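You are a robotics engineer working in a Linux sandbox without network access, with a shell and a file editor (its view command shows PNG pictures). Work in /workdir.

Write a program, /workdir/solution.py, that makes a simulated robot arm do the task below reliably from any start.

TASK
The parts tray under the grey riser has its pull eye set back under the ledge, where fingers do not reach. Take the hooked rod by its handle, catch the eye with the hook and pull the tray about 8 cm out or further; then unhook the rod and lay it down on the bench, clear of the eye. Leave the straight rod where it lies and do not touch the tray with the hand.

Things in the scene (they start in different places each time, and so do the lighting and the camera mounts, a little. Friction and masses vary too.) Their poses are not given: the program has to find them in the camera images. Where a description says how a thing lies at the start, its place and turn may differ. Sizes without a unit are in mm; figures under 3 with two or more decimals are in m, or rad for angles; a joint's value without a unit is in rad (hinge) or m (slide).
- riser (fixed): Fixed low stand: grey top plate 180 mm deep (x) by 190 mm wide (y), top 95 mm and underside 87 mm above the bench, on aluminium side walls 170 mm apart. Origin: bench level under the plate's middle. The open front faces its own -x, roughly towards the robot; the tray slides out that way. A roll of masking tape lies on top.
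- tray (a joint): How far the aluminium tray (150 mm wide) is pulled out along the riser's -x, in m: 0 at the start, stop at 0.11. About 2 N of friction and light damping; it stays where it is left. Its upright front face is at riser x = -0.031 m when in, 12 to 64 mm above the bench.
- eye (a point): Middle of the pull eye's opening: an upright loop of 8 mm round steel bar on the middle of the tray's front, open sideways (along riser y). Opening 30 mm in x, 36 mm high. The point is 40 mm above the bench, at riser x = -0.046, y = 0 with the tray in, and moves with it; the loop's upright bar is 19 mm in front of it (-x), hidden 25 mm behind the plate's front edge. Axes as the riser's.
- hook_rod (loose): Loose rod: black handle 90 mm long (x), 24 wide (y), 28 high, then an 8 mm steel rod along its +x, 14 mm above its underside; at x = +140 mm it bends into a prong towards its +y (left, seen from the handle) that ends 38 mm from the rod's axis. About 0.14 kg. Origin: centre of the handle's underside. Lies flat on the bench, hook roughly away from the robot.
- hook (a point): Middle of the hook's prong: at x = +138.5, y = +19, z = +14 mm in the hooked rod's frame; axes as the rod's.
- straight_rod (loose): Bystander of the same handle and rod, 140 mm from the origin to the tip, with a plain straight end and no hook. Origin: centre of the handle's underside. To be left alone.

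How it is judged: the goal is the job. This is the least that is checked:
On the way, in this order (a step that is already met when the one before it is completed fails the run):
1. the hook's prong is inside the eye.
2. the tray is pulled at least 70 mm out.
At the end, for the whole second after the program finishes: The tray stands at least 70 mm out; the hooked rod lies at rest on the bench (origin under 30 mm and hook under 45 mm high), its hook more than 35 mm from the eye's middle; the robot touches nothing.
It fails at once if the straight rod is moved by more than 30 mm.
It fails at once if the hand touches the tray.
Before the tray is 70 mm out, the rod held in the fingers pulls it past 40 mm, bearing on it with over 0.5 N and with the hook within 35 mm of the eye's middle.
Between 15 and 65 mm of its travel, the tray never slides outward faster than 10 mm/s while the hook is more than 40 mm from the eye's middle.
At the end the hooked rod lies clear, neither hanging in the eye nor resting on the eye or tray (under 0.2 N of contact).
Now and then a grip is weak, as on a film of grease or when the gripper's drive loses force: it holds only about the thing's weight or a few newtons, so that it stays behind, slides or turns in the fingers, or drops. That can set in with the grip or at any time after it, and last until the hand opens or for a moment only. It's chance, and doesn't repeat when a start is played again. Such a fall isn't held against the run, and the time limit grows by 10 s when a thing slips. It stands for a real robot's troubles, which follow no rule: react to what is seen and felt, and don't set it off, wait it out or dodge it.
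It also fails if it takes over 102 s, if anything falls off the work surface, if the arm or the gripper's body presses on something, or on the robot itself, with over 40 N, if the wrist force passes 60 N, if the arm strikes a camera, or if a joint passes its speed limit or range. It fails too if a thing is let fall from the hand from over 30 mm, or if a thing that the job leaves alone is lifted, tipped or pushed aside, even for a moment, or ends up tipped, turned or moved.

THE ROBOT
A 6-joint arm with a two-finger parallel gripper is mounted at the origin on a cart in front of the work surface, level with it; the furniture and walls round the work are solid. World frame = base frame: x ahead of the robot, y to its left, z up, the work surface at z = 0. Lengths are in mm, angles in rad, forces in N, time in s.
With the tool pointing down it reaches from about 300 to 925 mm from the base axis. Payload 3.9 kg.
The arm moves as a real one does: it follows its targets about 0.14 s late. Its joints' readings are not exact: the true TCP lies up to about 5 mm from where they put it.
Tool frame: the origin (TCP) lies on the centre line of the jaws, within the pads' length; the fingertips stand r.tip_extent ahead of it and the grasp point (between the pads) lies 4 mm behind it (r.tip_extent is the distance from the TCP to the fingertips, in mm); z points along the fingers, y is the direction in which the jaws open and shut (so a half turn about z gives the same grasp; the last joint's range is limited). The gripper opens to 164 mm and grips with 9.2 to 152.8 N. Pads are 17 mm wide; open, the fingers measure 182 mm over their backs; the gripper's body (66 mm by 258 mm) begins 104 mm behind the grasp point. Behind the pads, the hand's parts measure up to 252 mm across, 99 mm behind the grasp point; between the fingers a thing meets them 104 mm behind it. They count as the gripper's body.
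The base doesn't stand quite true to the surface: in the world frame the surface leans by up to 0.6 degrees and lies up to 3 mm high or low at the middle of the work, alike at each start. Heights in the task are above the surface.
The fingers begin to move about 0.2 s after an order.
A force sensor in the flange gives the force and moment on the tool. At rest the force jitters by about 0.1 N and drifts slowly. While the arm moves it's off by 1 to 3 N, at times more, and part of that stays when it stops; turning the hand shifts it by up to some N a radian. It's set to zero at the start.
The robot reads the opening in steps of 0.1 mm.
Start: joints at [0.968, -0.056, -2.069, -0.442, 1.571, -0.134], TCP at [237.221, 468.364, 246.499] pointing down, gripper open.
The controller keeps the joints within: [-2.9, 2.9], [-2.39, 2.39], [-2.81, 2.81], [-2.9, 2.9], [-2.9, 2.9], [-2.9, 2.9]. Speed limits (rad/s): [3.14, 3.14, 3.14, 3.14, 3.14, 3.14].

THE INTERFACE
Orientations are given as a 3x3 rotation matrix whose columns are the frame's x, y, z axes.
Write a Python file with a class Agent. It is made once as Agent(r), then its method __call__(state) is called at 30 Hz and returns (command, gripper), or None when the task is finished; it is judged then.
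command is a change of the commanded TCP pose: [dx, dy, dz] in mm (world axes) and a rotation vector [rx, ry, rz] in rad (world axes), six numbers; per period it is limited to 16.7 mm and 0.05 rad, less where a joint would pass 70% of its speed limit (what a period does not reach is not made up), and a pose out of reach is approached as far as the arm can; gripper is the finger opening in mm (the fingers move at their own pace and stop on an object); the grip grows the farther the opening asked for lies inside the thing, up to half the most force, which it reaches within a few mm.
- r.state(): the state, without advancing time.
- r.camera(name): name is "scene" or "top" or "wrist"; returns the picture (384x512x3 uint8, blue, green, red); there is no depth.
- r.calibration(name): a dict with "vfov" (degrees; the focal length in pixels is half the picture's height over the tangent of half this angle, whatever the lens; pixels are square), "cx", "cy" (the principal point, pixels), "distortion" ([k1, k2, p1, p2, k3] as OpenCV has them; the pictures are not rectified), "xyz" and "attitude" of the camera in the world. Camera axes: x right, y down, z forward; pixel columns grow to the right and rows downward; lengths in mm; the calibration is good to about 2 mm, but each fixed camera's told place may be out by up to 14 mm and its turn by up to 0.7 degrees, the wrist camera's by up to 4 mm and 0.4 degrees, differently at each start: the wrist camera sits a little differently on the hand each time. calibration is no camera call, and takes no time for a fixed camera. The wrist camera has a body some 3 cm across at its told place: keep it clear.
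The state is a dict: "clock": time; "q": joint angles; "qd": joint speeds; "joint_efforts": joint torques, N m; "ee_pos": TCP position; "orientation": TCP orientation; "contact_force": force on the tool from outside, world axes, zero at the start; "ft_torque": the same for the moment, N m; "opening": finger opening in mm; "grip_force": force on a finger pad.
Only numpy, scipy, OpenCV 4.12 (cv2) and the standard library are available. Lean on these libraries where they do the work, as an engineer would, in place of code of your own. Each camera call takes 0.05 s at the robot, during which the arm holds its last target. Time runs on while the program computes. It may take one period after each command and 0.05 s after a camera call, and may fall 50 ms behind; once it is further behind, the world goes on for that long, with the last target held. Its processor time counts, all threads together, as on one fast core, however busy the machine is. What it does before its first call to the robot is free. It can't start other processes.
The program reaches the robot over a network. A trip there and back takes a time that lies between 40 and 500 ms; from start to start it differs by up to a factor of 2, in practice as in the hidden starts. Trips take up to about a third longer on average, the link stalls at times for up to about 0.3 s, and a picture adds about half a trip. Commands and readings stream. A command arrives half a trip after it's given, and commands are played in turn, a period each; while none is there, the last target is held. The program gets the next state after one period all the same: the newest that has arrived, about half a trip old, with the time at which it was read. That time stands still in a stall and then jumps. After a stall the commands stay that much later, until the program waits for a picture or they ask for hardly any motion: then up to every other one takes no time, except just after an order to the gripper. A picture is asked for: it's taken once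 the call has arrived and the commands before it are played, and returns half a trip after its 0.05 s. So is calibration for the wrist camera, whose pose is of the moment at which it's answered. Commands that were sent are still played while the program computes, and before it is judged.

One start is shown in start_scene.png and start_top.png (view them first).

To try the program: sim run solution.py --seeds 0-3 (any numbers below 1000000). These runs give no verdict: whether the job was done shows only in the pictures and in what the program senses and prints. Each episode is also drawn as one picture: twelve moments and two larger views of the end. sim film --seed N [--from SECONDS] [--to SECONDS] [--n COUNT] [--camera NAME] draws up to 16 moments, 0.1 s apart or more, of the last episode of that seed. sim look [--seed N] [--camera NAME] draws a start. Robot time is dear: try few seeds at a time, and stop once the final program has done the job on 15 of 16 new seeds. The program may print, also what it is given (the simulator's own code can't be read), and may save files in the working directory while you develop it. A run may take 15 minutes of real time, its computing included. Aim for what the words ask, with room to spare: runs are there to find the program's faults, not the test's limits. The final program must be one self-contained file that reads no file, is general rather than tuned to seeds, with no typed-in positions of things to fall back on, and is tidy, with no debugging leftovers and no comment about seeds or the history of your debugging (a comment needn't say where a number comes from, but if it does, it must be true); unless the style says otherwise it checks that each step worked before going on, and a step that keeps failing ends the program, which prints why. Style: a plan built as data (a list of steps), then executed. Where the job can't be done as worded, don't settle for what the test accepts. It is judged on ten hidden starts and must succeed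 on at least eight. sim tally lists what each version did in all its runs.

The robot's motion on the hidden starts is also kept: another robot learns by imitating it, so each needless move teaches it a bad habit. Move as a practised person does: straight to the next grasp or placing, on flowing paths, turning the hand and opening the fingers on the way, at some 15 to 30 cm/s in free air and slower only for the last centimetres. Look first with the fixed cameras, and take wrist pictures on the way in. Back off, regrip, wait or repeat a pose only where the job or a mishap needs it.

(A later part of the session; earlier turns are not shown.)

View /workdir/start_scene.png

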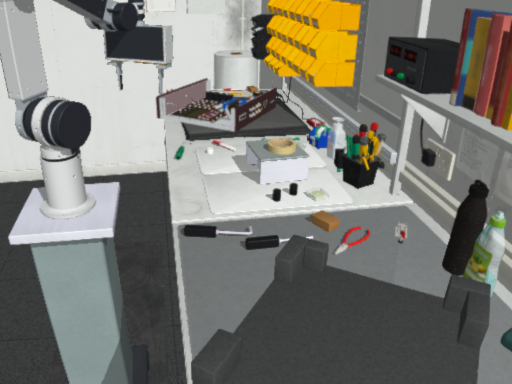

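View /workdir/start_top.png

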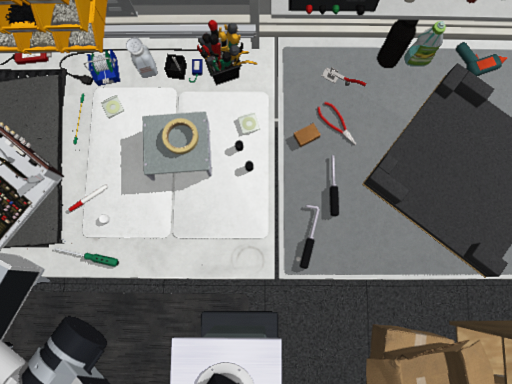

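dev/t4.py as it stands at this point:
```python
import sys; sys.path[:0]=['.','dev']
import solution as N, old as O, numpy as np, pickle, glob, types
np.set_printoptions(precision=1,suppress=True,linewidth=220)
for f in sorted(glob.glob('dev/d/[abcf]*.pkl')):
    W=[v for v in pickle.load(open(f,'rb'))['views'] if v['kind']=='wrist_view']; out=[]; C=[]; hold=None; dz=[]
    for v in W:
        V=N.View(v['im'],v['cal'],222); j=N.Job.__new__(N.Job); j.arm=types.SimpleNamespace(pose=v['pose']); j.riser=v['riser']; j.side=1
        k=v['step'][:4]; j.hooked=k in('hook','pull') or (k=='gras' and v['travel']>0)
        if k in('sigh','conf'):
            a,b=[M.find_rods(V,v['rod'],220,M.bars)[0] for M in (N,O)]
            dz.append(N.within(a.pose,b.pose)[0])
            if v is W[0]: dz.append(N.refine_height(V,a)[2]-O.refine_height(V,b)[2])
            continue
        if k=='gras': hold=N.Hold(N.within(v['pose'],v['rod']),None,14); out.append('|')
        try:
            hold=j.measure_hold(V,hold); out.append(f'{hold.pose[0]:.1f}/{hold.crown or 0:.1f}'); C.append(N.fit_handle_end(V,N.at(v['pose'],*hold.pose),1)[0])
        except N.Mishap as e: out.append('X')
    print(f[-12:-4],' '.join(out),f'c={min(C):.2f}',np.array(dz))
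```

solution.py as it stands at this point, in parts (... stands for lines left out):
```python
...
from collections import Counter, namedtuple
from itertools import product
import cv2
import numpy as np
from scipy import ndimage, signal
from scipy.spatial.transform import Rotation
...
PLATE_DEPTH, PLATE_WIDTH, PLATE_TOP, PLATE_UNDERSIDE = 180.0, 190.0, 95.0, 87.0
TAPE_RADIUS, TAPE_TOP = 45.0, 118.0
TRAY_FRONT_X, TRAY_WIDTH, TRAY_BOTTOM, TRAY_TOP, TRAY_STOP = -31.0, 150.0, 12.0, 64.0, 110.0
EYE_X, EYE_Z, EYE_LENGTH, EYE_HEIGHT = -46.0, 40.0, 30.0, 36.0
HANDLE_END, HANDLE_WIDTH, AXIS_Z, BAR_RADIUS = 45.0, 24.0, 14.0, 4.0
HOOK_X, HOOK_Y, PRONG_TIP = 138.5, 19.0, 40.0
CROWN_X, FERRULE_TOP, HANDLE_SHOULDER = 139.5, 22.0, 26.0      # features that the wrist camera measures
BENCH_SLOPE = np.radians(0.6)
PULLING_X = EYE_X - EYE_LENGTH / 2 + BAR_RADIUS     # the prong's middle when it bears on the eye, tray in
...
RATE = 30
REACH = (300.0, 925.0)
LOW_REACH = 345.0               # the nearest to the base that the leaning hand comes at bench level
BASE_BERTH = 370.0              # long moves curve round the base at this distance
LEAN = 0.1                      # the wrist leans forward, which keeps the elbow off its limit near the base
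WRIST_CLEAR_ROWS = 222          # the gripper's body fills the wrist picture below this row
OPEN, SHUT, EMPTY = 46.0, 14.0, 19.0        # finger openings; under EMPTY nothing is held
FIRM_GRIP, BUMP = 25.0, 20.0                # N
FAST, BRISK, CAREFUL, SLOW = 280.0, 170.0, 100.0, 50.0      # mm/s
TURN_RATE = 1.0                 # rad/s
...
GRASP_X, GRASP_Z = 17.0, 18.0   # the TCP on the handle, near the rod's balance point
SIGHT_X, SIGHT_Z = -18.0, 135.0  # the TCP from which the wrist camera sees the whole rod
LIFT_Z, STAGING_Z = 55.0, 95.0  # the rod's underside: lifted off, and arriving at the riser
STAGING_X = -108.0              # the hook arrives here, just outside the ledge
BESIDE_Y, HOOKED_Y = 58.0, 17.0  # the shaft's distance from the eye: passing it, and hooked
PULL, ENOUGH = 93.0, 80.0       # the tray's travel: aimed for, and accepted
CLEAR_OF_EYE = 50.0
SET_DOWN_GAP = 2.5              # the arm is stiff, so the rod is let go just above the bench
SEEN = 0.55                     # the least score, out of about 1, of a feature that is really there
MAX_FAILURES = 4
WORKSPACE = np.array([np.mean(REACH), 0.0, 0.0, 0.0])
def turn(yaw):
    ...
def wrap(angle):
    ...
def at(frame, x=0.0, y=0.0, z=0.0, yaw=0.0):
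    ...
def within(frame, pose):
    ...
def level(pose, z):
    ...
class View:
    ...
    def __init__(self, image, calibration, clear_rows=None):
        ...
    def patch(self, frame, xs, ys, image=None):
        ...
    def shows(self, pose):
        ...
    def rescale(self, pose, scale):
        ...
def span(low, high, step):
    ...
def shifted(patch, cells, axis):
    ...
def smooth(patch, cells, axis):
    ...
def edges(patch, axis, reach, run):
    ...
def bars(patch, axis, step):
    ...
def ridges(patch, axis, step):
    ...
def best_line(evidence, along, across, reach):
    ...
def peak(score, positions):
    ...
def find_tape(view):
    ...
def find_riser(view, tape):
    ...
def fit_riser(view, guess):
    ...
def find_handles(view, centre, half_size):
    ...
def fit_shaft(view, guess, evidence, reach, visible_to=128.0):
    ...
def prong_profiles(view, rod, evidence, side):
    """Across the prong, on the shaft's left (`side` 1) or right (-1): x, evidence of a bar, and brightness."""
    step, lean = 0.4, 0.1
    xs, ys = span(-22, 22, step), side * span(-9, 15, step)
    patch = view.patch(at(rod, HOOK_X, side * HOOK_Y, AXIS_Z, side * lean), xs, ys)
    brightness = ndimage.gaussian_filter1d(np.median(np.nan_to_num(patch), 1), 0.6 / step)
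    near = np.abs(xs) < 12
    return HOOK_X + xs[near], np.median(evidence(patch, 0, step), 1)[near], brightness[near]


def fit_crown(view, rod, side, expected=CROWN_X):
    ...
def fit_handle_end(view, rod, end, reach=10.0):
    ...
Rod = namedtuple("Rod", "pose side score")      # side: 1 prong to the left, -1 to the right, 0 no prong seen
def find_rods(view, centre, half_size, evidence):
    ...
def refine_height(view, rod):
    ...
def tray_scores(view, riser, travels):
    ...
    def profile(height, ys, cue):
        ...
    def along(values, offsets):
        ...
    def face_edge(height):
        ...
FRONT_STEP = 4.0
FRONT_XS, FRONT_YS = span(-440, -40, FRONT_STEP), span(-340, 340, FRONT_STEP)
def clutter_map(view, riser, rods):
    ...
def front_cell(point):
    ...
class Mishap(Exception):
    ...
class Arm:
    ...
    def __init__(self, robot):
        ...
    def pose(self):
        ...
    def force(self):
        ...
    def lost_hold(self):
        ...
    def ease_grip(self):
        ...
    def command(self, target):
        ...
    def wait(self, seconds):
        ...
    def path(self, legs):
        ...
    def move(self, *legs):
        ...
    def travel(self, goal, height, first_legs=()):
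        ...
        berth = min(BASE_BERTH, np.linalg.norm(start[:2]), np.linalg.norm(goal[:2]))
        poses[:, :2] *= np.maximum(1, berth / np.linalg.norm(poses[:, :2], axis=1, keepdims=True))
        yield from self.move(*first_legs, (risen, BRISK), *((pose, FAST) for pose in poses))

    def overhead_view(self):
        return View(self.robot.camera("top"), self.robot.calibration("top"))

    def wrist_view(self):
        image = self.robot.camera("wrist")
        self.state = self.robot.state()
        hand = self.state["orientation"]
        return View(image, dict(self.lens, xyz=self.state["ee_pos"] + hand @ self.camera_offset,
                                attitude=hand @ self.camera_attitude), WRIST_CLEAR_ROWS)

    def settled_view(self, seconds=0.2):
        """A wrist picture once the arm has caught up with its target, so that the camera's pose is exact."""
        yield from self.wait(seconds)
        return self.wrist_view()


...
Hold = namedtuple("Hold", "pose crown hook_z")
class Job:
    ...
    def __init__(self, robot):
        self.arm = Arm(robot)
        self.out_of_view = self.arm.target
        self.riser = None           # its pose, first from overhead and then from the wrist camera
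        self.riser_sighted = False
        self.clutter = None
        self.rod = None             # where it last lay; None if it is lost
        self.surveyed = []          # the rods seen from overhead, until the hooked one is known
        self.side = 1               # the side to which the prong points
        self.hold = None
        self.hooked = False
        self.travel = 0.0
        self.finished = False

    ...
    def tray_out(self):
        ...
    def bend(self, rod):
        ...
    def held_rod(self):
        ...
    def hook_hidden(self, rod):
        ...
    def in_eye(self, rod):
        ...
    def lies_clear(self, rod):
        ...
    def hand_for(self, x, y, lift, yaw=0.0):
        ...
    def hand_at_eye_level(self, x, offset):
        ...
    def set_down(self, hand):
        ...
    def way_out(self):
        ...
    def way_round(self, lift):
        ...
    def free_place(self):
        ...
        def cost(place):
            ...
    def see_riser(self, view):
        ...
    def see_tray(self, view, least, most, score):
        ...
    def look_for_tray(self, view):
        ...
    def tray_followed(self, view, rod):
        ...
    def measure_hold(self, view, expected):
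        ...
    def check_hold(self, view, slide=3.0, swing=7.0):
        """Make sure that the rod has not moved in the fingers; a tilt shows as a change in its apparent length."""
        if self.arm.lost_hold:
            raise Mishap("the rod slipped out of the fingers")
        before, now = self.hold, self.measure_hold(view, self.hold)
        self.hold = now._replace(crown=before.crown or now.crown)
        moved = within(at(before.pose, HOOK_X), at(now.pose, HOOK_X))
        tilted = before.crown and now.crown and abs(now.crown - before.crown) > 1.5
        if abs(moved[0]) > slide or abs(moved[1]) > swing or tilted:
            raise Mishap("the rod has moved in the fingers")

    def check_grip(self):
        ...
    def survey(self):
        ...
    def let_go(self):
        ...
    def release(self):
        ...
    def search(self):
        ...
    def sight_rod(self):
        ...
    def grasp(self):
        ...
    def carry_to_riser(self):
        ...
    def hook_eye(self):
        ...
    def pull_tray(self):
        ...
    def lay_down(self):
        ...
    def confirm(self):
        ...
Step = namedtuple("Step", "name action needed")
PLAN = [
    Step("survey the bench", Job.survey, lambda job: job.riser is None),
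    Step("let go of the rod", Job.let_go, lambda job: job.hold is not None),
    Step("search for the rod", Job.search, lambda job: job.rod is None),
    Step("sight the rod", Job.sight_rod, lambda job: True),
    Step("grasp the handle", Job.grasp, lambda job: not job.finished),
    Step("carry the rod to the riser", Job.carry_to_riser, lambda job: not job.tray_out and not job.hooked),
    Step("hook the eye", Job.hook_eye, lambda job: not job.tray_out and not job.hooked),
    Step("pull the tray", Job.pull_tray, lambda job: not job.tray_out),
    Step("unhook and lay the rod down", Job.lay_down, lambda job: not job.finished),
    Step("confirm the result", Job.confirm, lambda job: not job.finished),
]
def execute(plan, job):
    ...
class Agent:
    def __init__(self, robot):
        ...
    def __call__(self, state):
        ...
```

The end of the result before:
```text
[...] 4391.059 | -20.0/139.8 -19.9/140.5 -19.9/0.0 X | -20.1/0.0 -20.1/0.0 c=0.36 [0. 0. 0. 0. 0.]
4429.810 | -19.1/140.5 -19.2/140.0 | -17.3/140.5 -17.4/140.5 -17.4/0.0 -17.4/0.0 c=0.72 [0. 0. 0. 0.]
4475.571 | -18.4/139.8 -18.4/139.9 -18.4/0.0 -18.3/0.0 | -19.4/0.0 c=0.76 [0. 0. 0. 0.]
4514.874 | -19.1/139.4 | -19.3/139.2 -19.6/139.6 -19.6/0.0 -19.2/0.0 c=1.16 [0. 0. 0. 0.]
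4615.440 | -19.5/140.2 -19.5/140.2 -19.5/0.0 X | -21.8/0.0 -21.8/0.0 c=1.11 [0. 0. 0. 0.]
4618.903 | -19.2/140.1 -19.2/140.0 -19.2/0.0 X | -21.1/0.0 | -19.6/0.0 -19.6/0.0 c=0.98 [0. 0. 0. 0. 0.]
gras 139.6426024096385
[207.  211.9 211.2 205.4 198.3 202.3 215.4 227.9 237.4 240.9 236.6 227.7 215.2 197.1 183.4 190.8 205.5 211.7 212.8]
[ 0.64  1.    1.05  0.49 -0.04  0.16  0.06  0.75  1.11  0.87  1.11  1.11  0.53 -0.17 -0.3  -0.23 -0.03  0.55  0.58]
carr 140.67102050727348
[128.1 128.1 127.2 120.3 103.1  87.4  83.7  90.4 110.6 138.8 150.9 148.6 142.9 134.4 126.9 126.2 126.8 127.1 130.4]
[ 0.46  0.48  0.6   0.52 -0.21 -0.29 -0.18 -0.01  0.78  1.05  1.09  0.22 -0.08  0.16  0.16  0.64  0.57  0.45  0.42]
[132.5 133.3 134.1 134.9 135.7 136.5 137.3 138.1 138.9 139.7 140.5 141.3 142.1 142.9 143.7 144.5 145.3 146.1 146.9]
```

```bash
cd /workdir; cat > dev/t7.py <<'E'
import sys; sys.path[:0]=['.','dev']
import solution as N, numpy as np, pickle, glob, types
from solution import *
def mk(mode):
    def pp(view, rod, evidence, side):
        step, lean = 0.4, 0.1
        xs, ys = span(-22, 22, step), side * span(-9, 15, step)
        patch = view.patch(at(rod, HOOK_X, side * HOOK_Y, AXIS_Z, side * lean), xs, ys)
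        p=np.nan_to_num(patch)
        b={'med':lambda:np.median(p,1),'mean':lambda:p.mean(1),'grad':lambda:np.cumsum(np.median(np.gradient(p,axis=0),1))-np.median(np.gradient(p,axis=0),1)/2,
           'lin':lambda:np.exp(p).mean(1)}[mode]()
        brightness = ndimage.gaussian_filter1d(b, 0.6 / step)
        near = np.abs(xs) < 12
        return HOOK_X + xs[near], np.median(evidence(patch, 0, step), 1)[near], brightness[near]
    return pp
for f in sorted(glob.glob('dev/d/[abcf]*.pkl')):
    W=[v for v in pickle.load(open(f,'rb'))['views'] if v['kind']=='wrist_view']; line=f[-12:-4]
    for mode in ('med','mean','grad','lin'):
        N.prong_profiles=mk(mode); out=[]
        for v in W:
            k=v['step'][:4]
            if k not in('gras','carr'): continue
            V=N.View(v['im'],v['cal'],222); j=N.Job.__new__(N.Job); j.arm=types.SimpleNamespace(pose=v['pose']); j.riser=v['riser']; j.side=1
            j.hooked=(k=='gras' and v['travel']>0)
            if k=='gras': hold=N.Hold(N.within(v['pose'],v['rod']),None,14)
            try:
                h=j.measure_hold(V,hold)
                if k=='carr' and hold.crown and h.crown: out.append(f'{h.crown-hold.crown:+.1f}')
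                hold=h
            except N.Mishap: out.append('X')
        line+=f'  {mode} '+' '.join(out).ljust(10)
    print(line)
E
python3 dev/t7.py
```

View /workdir/m.png

```text
3629.046  med +0.3        mean +0.3        grad +0.3        lin +0.3      
3629.734  med -0.3        mean -0.3        grad -0.3        lin -0.3      
3881.493  med +0.1        mean +0.1        grad +0.1        lin +0.1      
3882.895  med +1.9 -0.1   mean +1.9 -0.1   grad +1.9 -0.1   lin +1.9 -0.1 
3884.315  med +0.1        mean +0.1        grad +0.1        lin +0.1      
3888.816  med -0.0        mean -0.0        grad -0.0        lin -0.0      
5025.461  med -0.0        mean -0.0        grad -0.0        lin -0.0      
5050.200  med +0.2        mean +0.2        grad +0.3        lin +0.2      
5075.327  med -0.0        mean -0.1        grad -0.0        lin -0.1      
5106.893  med +0.4        mean +0.4        grad +0.4        lin +0.4      
5132.535  med -0.4        mean -0.6        grad -0.5        lin -0.6      
5161.086  med -0.2        mean -0.2        grad -0.2        lin -0.2      
5448.361  med +2.1 -0.4   mean +2.0 -0.4   grad +2.1 -0.4   lin +2.0 -0.4 
6146.373  med +1.0        mean +0.6        grad +0.7        lin +0.5      
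4355.209  med -0.0        mean -0.0        grad -0.0        lin -0.0      
4391.059  med +0.7        mean +0.7        grad +0.7        lin +0.7      
4429.810  med -0.6 -0.0   mean -0.6 -0.0   grad -0.6 -0.0   lin -0.6 -0.0 
4475.571  med +0.1        mean +0.1        grad +0.1        lin +0.1      
4514.874  med +0.4        mean +0.4        grad +0.4        lin +0.4      
4615.440  med -0.0        mean +0.0        grad -0.0        lin +0.0      
4618.903  med -0.0        mean -0.0        grad -0.0        lin -0.0
```

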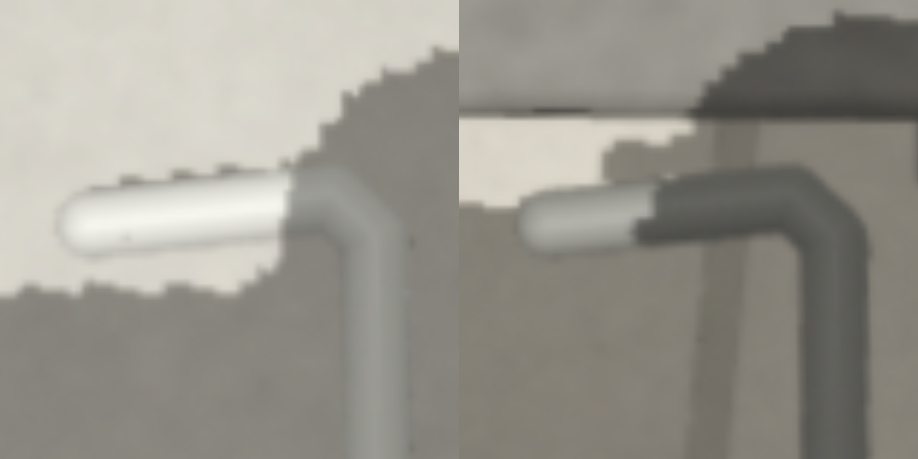

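```bash
cd /workdir; python3 - <<'E'
s=open('solution.py').read()
def rep(a,b):
    global s
    assert s.count(a)==1,a
    s=s.replace(a,b)
rep("""    brightness = ndimage.gaussian_filter1d(np.median(np.nan_to_num(patch), 1), 0.6 / step)
""","""    rise = np.median(np.diff(np.nan_to_num(patch), axis=0), 1)      # a shadow on part of the prong cancels out
    brightness = ndimage.gaussian_filter1d(np.r_[0, np.cumsum(rise)], 0.6 / step)
""")
rep("""        tilted = before.crown and now.crown and abs(now.crown - before.crown) > 1.5
        if abs(moved[0]) > slide or abs(moved[1]) > swing or tilted:
            raise Mishap("the rod has moved in the fingers")
""","""        if abs(moved[0]) > slide or abs(moved[1]) > swing:
            raise Mishap("the rod has moved in the fingers")
        if before.crown and now.crown and abs(now.crown - before.crown) > self.crown_play:
            self.crown_play += 1.0      # the light can shift the crown too, and would do so after every regrip
            raise Mishap("the rod has tilted in the fingers")
""")
rep("""        self.hold = None
        self.hooked = False
""","""        self.hold = None
        self.crown_play = 1.5       # how far the prong's crown may shift in the picture while the rod is held
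        self.hooked = False
""")
open('solution.py','w').write(s)
E
awk 'length>120' solution.py; python3 dev/t4.py; sim run solution.py --seeds 3011 | grep -vE "drawn|printed"
```

```text
3629.046 | -16.5/140.8 -16.5/141.0 -16.5/0.0 -16.5/0.0 c=0.91 [0. 0. 0.]
3629.734 | -17.1/141.0 -16.9/140.7 -16.9/0.0 -17.0/0.0 c=1.19 [0. 0. 0.]
3881.493 | -16.8/140.3 -16.8/140.3 -16.8/0.0 -16.8/0.0 c=1.19 [0. 0. 0.]
3882.895 | -18.0/140.9 -18.0/142.8 | -17.8/140.3 -17.7/140.2 -17.8/0.0 -17.7/0.0 c=1.15 [ 0. -0.  0.  0.]
3884.315 | -16.1/140.1 -16.1/140.2 -16.1/0.0 -16.1/0.0 | -17.4/0.0 c=1.44 [0. 0. 0. 0.]
3888.816 | -16.8/141.1 -16.8/141.1 -16.8/0.0 -16.8/0.0 | -19.8/0.0 | -18.7/0.0 -18.5/142.0 c=1.06 [0.  0.1 0.  0.  0. ]
5025.461 | -19.2/139.9 -19.2/139.9 -19.2/0.0 -19.2/0.0 c=1.19 [ 0. -0.  0.]
5050.200 | -20.3/141.7 -20.3/142.0 -20.3/0.0 -20.3/0.0 c=1.14 [ 0. -0.  0.]
5075.327 | -18.7/140.2 -18.8/140.2 -18.7/0.0 -18.8/0.0 c=0.59 [ 0.  -0.3  0. ]
5106.893 | -19.8/139.7 -20.1/140.1 -20.1/0.0 -20.1/0.0 c=1.10 [0. 0. 0.]
5132.535 | -19.7/142.5 -19.5/141.9 -19.5/0.0 -19.4/0.0 c=1.24 [ 0. -0.  0.]
5161.086 | -19.6/140.5 | -19.1/140.6 -19.0/140.4 -19.1/0.0 -19.0/0.0 c=0.79 [0. 0. 0. 0.]
5448.361 | -18.9/139.5 -19.3/141.6 | -19.5/140.3 -19.5/140.0 -19.5/0.0 -19.6/0.0 | -19.6/0.0 c=0.35 [0. 0. 0. 0. 0.]
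6146.373 | -18.7/139.5 -18.7/140.2 -18.7/0.0 -18.8/0.0 c=1.03 [0. 0. 0.]
4355.209 | -19.8/139.9 | -21.2/141.5 -21.2/141.5 -21.2/0.0 -21.2/0.0 c=0.74 [ 0.  -0.1  0.   0. ]
4391.059 | -20.0/139.8 -19.9/140.5 -19.9/0.0 X | -20.1/0.0 -20.1/0.0 c=0.36 [ 0. -0.  0.  0.  0.]
4429.810 | -19.1/140.5 -19.2/140.0 | -17.3/140.5 -17.4/140.5 -17.4/0.0 -17.4/0.0 c=0.72 [ 0. -0.  0.  0.]
4475.571 | -18.4/139.8 -18.4/139.9 -18.4/0.0 -18.4/0.0 | -19.4/0.0 c=0.76 [0. 0. 0. 0.]
4514.874 | -19.1/139.4 | -19.3/139.3 -19.6/139.6 -19.6/0.0 -19.2/0.0 c=1.16 [0. 0. 0. 0.]
4615.440 | -19.5/140.2 -19.5/140.2 -19.5/0.0 X | -21.8/0.0 -21.8/0.0 c=1.11 [ 0. -0.  0.  0.]
4618.903 | -19.2/140.1 -19.2/140.1 -19.2/0.0 X | -21.1/0.0 | -19.6/0.0 -19.6/0.0 c=0.98 [ 0. -0.  0.  0.  0.]
seed 3011: ran (20.31 s, 0.47 s of it while the program computed)
  peaks (forces smoothed over 0.04 s; joint_speed as a share of its limit): {'wrist_N': 4.41, 'joint_speed': 0.3}
    Done: the tray is 89 mm out and the rod lies clear.
1 run
```

```bash
cd /workdir; md5sum solution.py; sim run solution.py --seeds 5000-5007 | grep -vE "drawn|printed"
```

```bash
cd /workdir; sim run solution.py --seeds 5008-5015 | grep -vE "drawn|printed"; ls pics | grep 50
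```

```text
e498b4e2501e217c442fb6dbbcc6dc01  solution.py
seed 5000: ran (21.05 s, 0.53 s of it while the program computed)
  peaks (forces smoothed over 0.04 s; joint_speed as a share of its limit): {'wrist_N': 5.43, 'joint_speed': 0.37}
    Done: the tray is 90 mm out and the rod lies clear.
seed 5001: ran (20.61 s, 0.43 s of it while the program computed)
  peaks (forces smoothed over 0.04 s; joint_speed as a share of its limit): {'wrist_N': 9.72, 'joint_speed': 0.28}
    Done: the tray is 91 mm out and the rod lies clear.
seed 5002: ran (20.04 s, 0.25 s of it while the program computed)
  peaks (forces smoothed over 0.04 s; joint_speed as a share of its limit): {'wrist_N': 5.48, 'joint_speed': 0.33}
    Done: the tray is 91 mm out and the rod lies clear.
seed 5003: ran (23.4 s, 0.26 s of it while the program computed)
  peaks (forces smoothed over 0.04 s; joint_speed as a share of its limit): {'wrist_N': 4.5, 'joint_speed': 0.35}
    7.3 s, grasp the handle: the grip is weak
    Done: the tray is 91 mm out and the rod lies clear.
seed 5004: ran (26.02 s, 0.51 s of it while the program computed)
  peaks (forces smoothed over 0.04 s; joint_speed as a share of its limit): {'wrist_N': 5.55, 'joint_speed': 0.37}
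    8.1 s, grasp the handle: the grip is weak
    Done: the tray is 90 mm out and the rod lies clear.
seed 5005: ran (19.58 s, 0.36 s of it while the program computed)
  peaks (forces smoothed over 0.04 s; joint_speed as a share of its limit): {'wrist_N': 5.12, 'joint_speed': 0.3}
    Done: the tray is 90 mm out and the rod lies clear.
seed 5006: ran (19.64 s, 0.49 s of it while the program computed)
  peaks (forces smoothed over 0.04 s; joint_speed as a share of its limit): {'wrist_N': 5.12, 'joint_speed': 0.29}
    Done: the tray is 91 mm out and the rod lies clear.
seed 5007: ran (19.43 s, 0.47 s of it while the program computed)
  peaks (forces smoothed over 0.04 s; joint_speed as a share of its limit): {'wrist_N': 5.34, 'joint_speed': 0.31}
    Done: the tray is 90 mm out and the rod lies clear.
8 run
```

```text
seed 5008: ran (19.07 s, 0.23 s of it while the program computed)
  peaks (forces smoothed over 0.04 s; joint_speed as a share of its limit): {'wrist_N': 4.43, 'joint_speed': 0.27}
    Done: the tray is 90 mm out and the rod lies clear.
seed 5009: ran (19.06 s, 0.39 s of it while the program computed)
  peaks (forces smoothed over 0.04 s; joint_speed as a share of its limit): {'wrist_N': 4.92, 'joint_speed': 0.39}
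    Done: the tray is 92 mm out and the rod lies clear.
seed 5010: ran (21.15 s, 0.42 s of it while the program computed)
  peaks (forces smoothed over 0.04 s; joint_speed as a share of its limit): {'wrist_N': 5.09, 'joint_speed': 0.41}
    Done: the tray is 91 mm out and the rod lies clear.
seed 5011: ran (19.04 s, 0.27 s of it while the program computed)
  peaks (forces smoothed over 0.04 s; joint_speed as a share of its limit): {'wrist_N': 5.52, 'joint_speed': 0.29}
    Done: the tray is 92 mm out and the rod lies clear.
seed 5012: ran (19.89 s, 0.28 s of it while the program computed)
  peaks (forces smoothed over 0.04 s; joint_speed as a share of its limit): {'wrist_N': 4.81, 'joint_speed': 0.26}
    Done: the tray is 91 mm out and the rod lies clear.
seed 5013: ran (23.87 s, 0.52 s of it while the program computed)
  peaks (forces smoothed over 0.04 s; joint_speed as a share of its limit): {'wrist_N': 5.65, 'joint_speed': 0.31}
    7.4 s, grasp the handle: the grip is weak
    Done: the tray is 96 mm out and the rod lies clear.
seed 5014: ran (19.24 s, 0.47 s of it while the program computed)
  peaks (forces smoothed over 0.04 s; joint_speed as a share of its limit): {'wrist_N': 4.94, 'joint_speed': 0.4}
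    Done: the tray is 90 mm out and the rod lies clear.
seed 5015: ran (20.07 s, 0.57 s of it while the program computed)
  peaks (forces smoothed over 0.04 s; joint_speed as a share of its limit): {'wrist_N': 6.11, 'joint_speed': 0.31}
    Done: the tray is 90 mm out and the rod lies clear.
8 run
film_106_5008.png
film_106_5009.png
film_106_5010.png
film_106_5011.png
film_106_5012.png
film_106_5013.png
film_106_5014.png
film_106_5015.png
film_98_5000.png
film_98_5001.png
film_98_5002.png
film_98_5003.png
film_98_5004.png
film_98_5005.png
film_98_5006.png
film_98_5007.png
look_50.png
```

```bash
cd /workdir; python3 - <<'E'
import cv2,glob,numpy as np
F=sorted(glob.glob('pics/film_*_50??.png'),key=lambda f:f[-8:])
I=[]
for f in F:
    im=cv2.imread(f)[675:]; im=cv2.resize(im,None,fx=900/im.shape[1],fy=900/im.shape[1],interpolation=cv2.INTER_AREA); cv2.putText(im,f[-8:-4],(5,50),0,0.8,(0,0,255),2); I.append(im)
for k in (0,1): cv2.imwrite(f'dev/e{k}.png',np.vstack([np.hstack(I[8*k+2*i:8*k+2*i+2]) for i in range(4)]))
E
sim tally | tail -20
```

View /workdir/dev/e0.png

View /workdir/dev/e1.png

View /workdir/pics/film_98_5001.png

```text
versions 1-7: 17 runs
version 8, dev.py: 1 runs, on seeds 15; peak wrist force 5 N, highest fall 20 mm, largest shift of a thing to be left alone 92 mm
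version 9, dev.py: 1 runs, on seeds 16; peak wrist force 5 N, highest fall 10 mm, largest shift of a thing to be left alone 99 mm
version 10, dev.py: 1 runs, on seeds 17; peak wrist force 5 N, highest fall 0 mm, largest shift of a thing to be left alone 98 mm
version 11, dev.py: 2 runs, on seeds 18-19; peak wrist force 5 N, highest fall 17 mm, largest shift of a thing to be left alone 91 mm
version 12, dev.py: 6 runs, on seeds 201,205,233-234,258,271; peak wrist force 36 N, highest fall 2 mm, largest shift of a thing to be left alone 92 mm
version 13, solution.py: 16 runs, on seeds 1000-1015; peak wrist force 9 N, highest fall 2 mm, largest shift of a thing to be left alone 93 mm
version 14, dev.py: 1 runs, on seeds 1015; peak wrist force 6 N, highest fall 0 mm, largest shift of a thing to be left alone 99 mm
version 15, solution.py: 16 runs, on seeds 2000-2015; peak wrist force 12 N, highest fall 2 mm, largest shift of a thing to be left alone 93 mm
version 16, solution.py: 18 runs, on seeds 2001,2012,3000-3015; peak wrist force 7 N, highest fall 2 mm, largest shift of a thing to be left alone 94 mm
version 17, solution.py: 9 runs, on seeds 3011,4000-4007; peak wrist force 14 N, highest fall 1 mm, largest shift of a thing to be left alone 93 mm
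version 18, dev.py: 1 runs, on seeds 3011; peak wrist force 4 N, highest fall 0 mm, largest shift of a thing to be left alone 92 mm
version 19, solution.py as it stands: 17 runs, on seeds 3011,5000-5015; peak wrist force 10 N, highest fall 2 mm, largest shift of a thing to be left alone 93 mm
```

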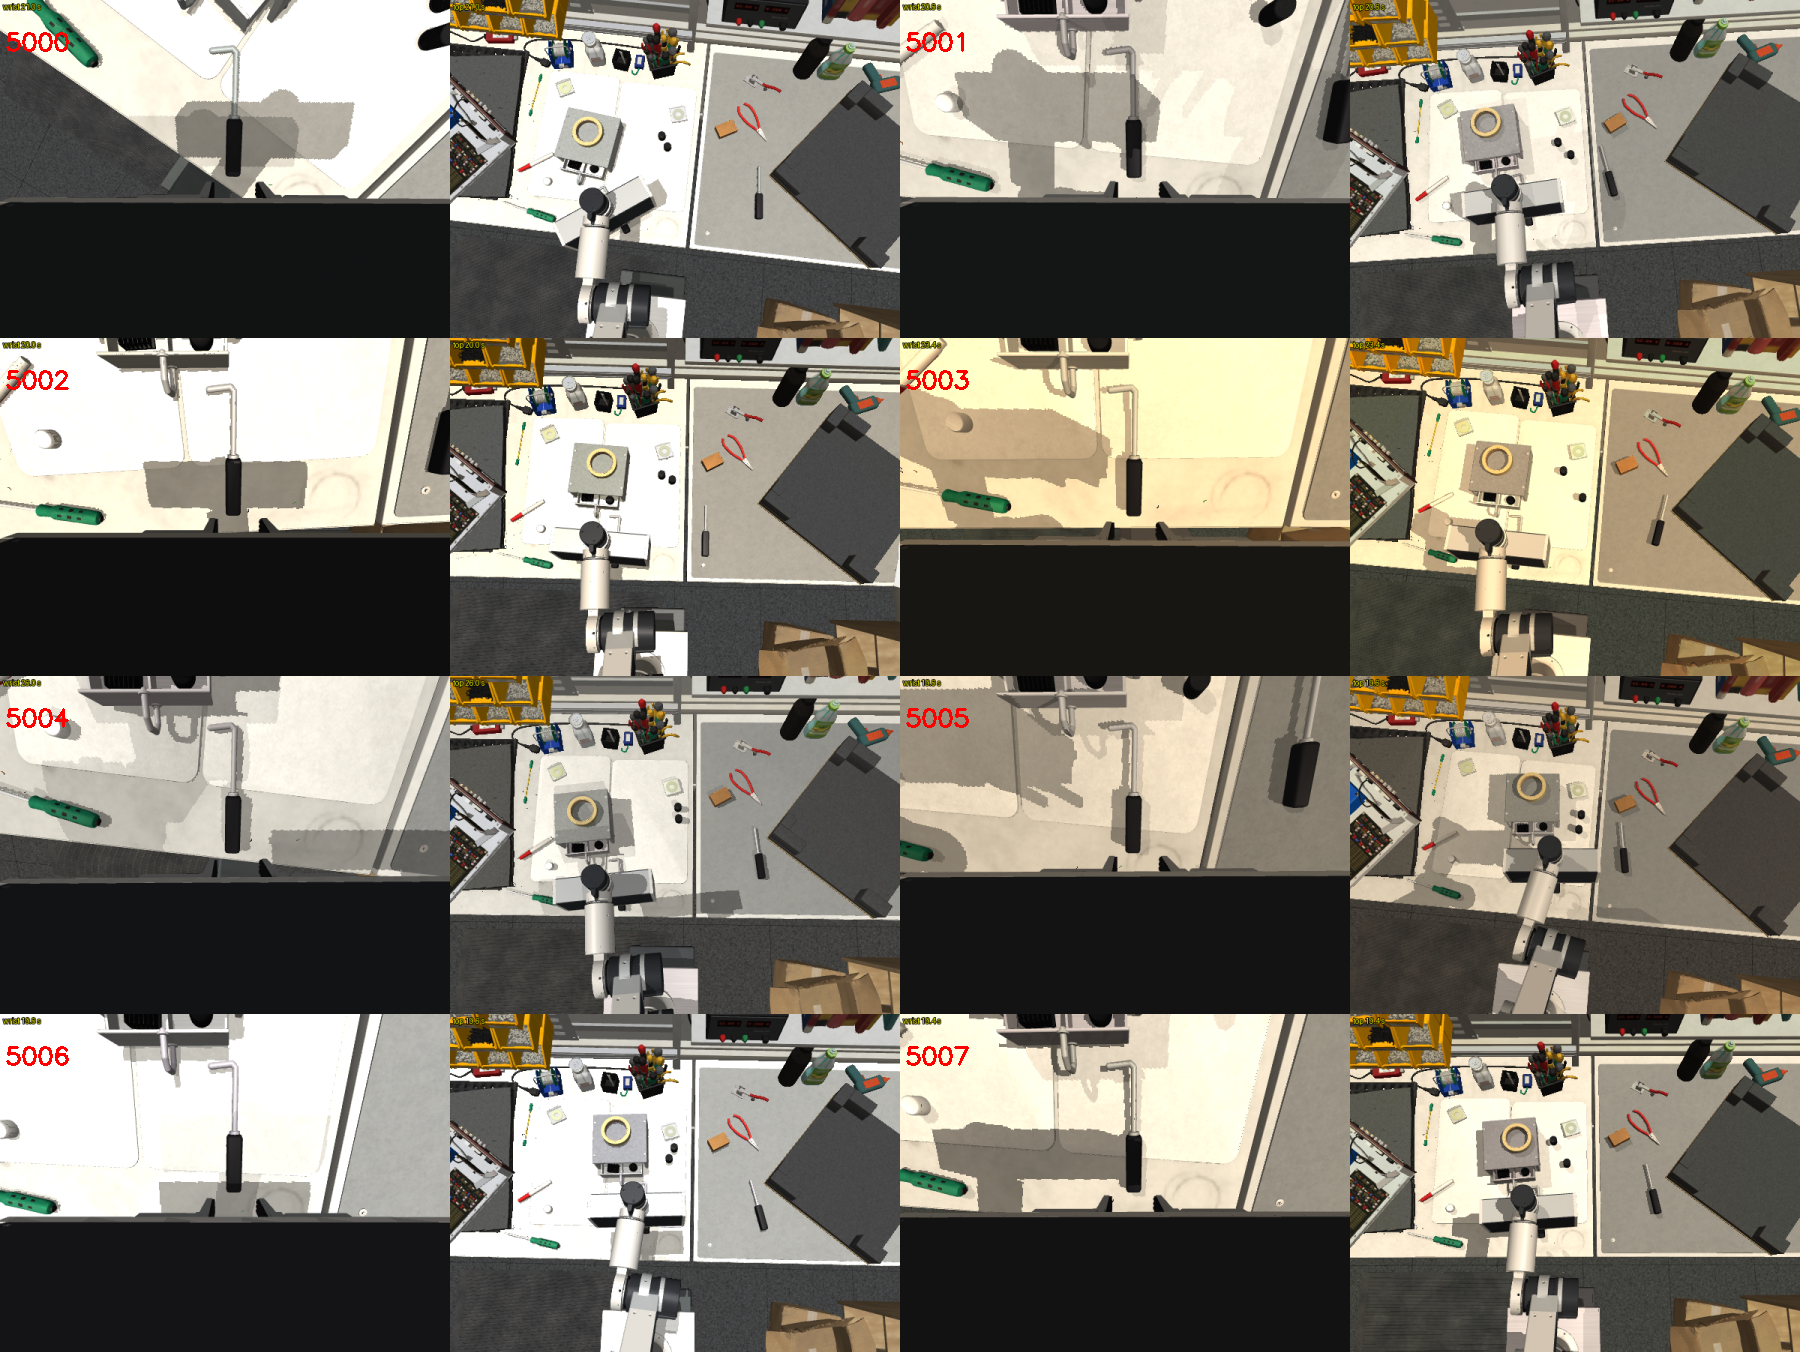

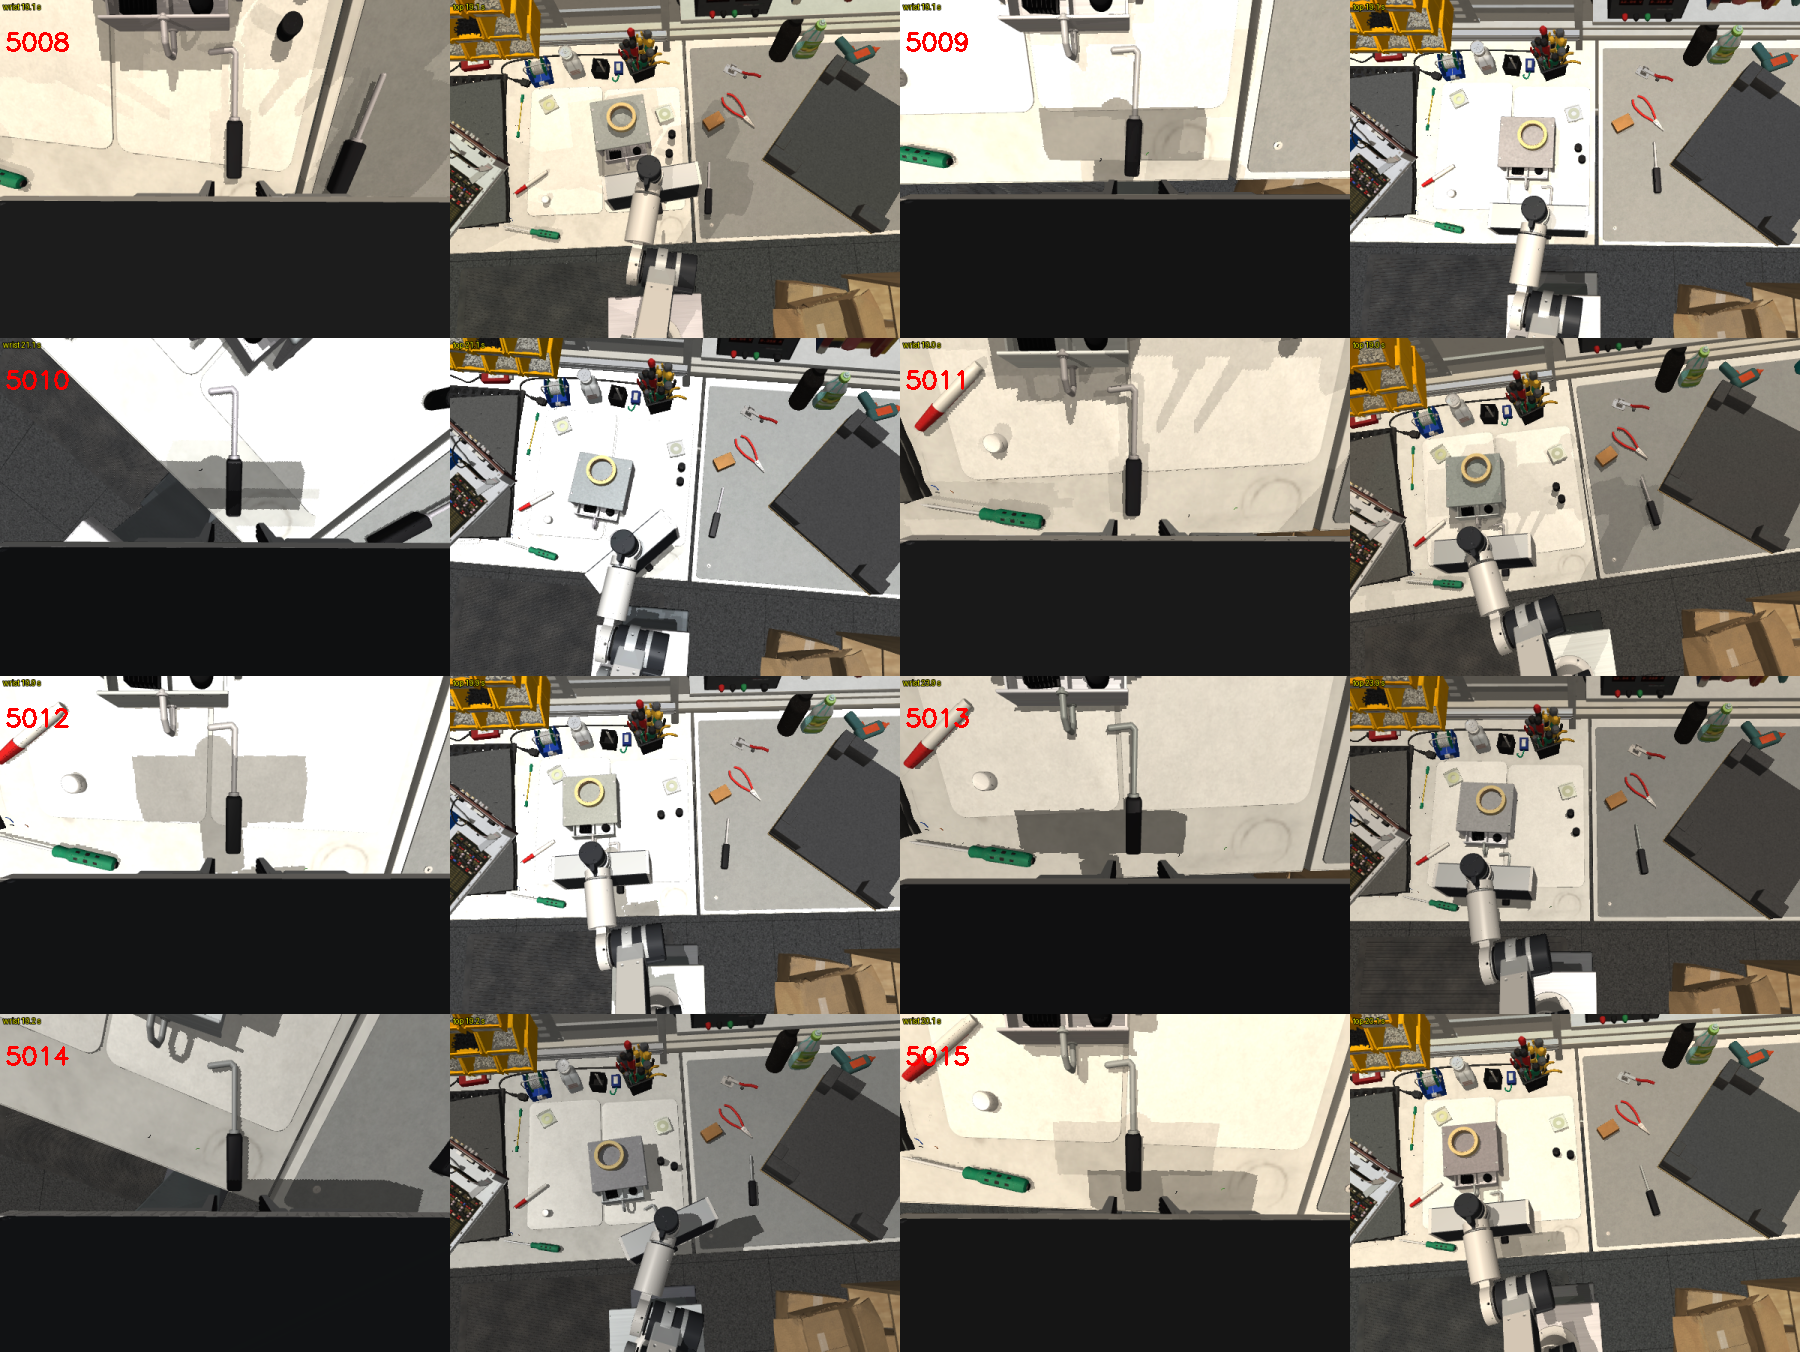

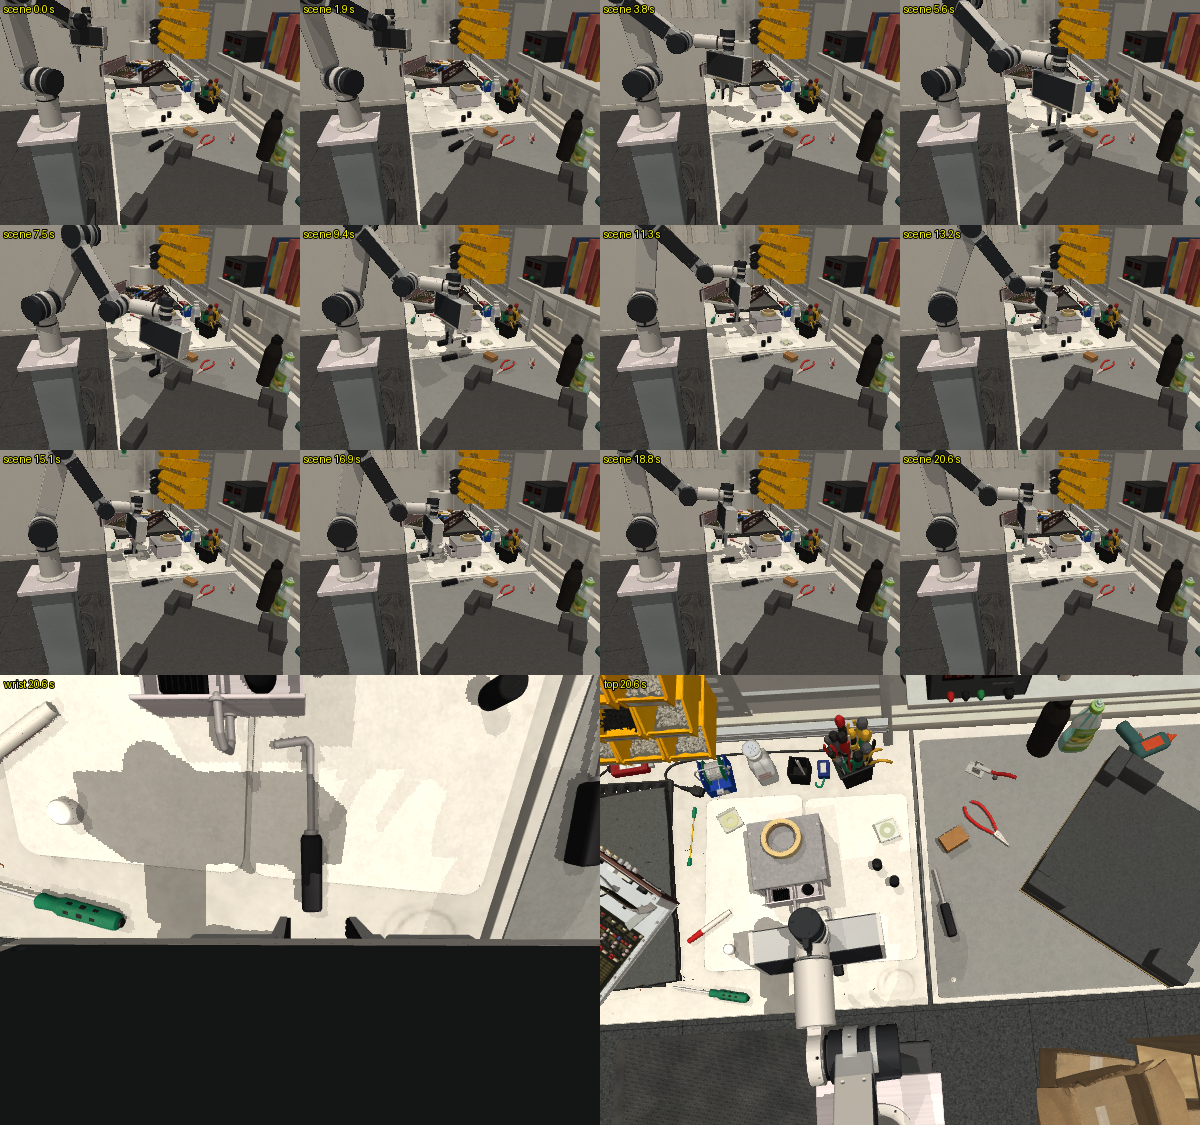

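```bash
cd /workdir; rm -rf dev.py d m.png __pycache__; md5sum solution.py; grep -nE "open\(|seed|pickle|imwrite|^import|^from" solution.py; python3 -m pyflakes solution.py 2>&1 | head; ls
```

```text
e498b4e2501e217c442fb6dbbcc6dc01  solution.py
9:from collections import Counter, namedtuple
10:from itertools import product
12:import cv2
13:import numpy as np
14:from scipy import ndimage, signal
15:from scipy.spatial.transform import Rotation
dev
pics
solution.py
start_scene.png
start_top.png
```

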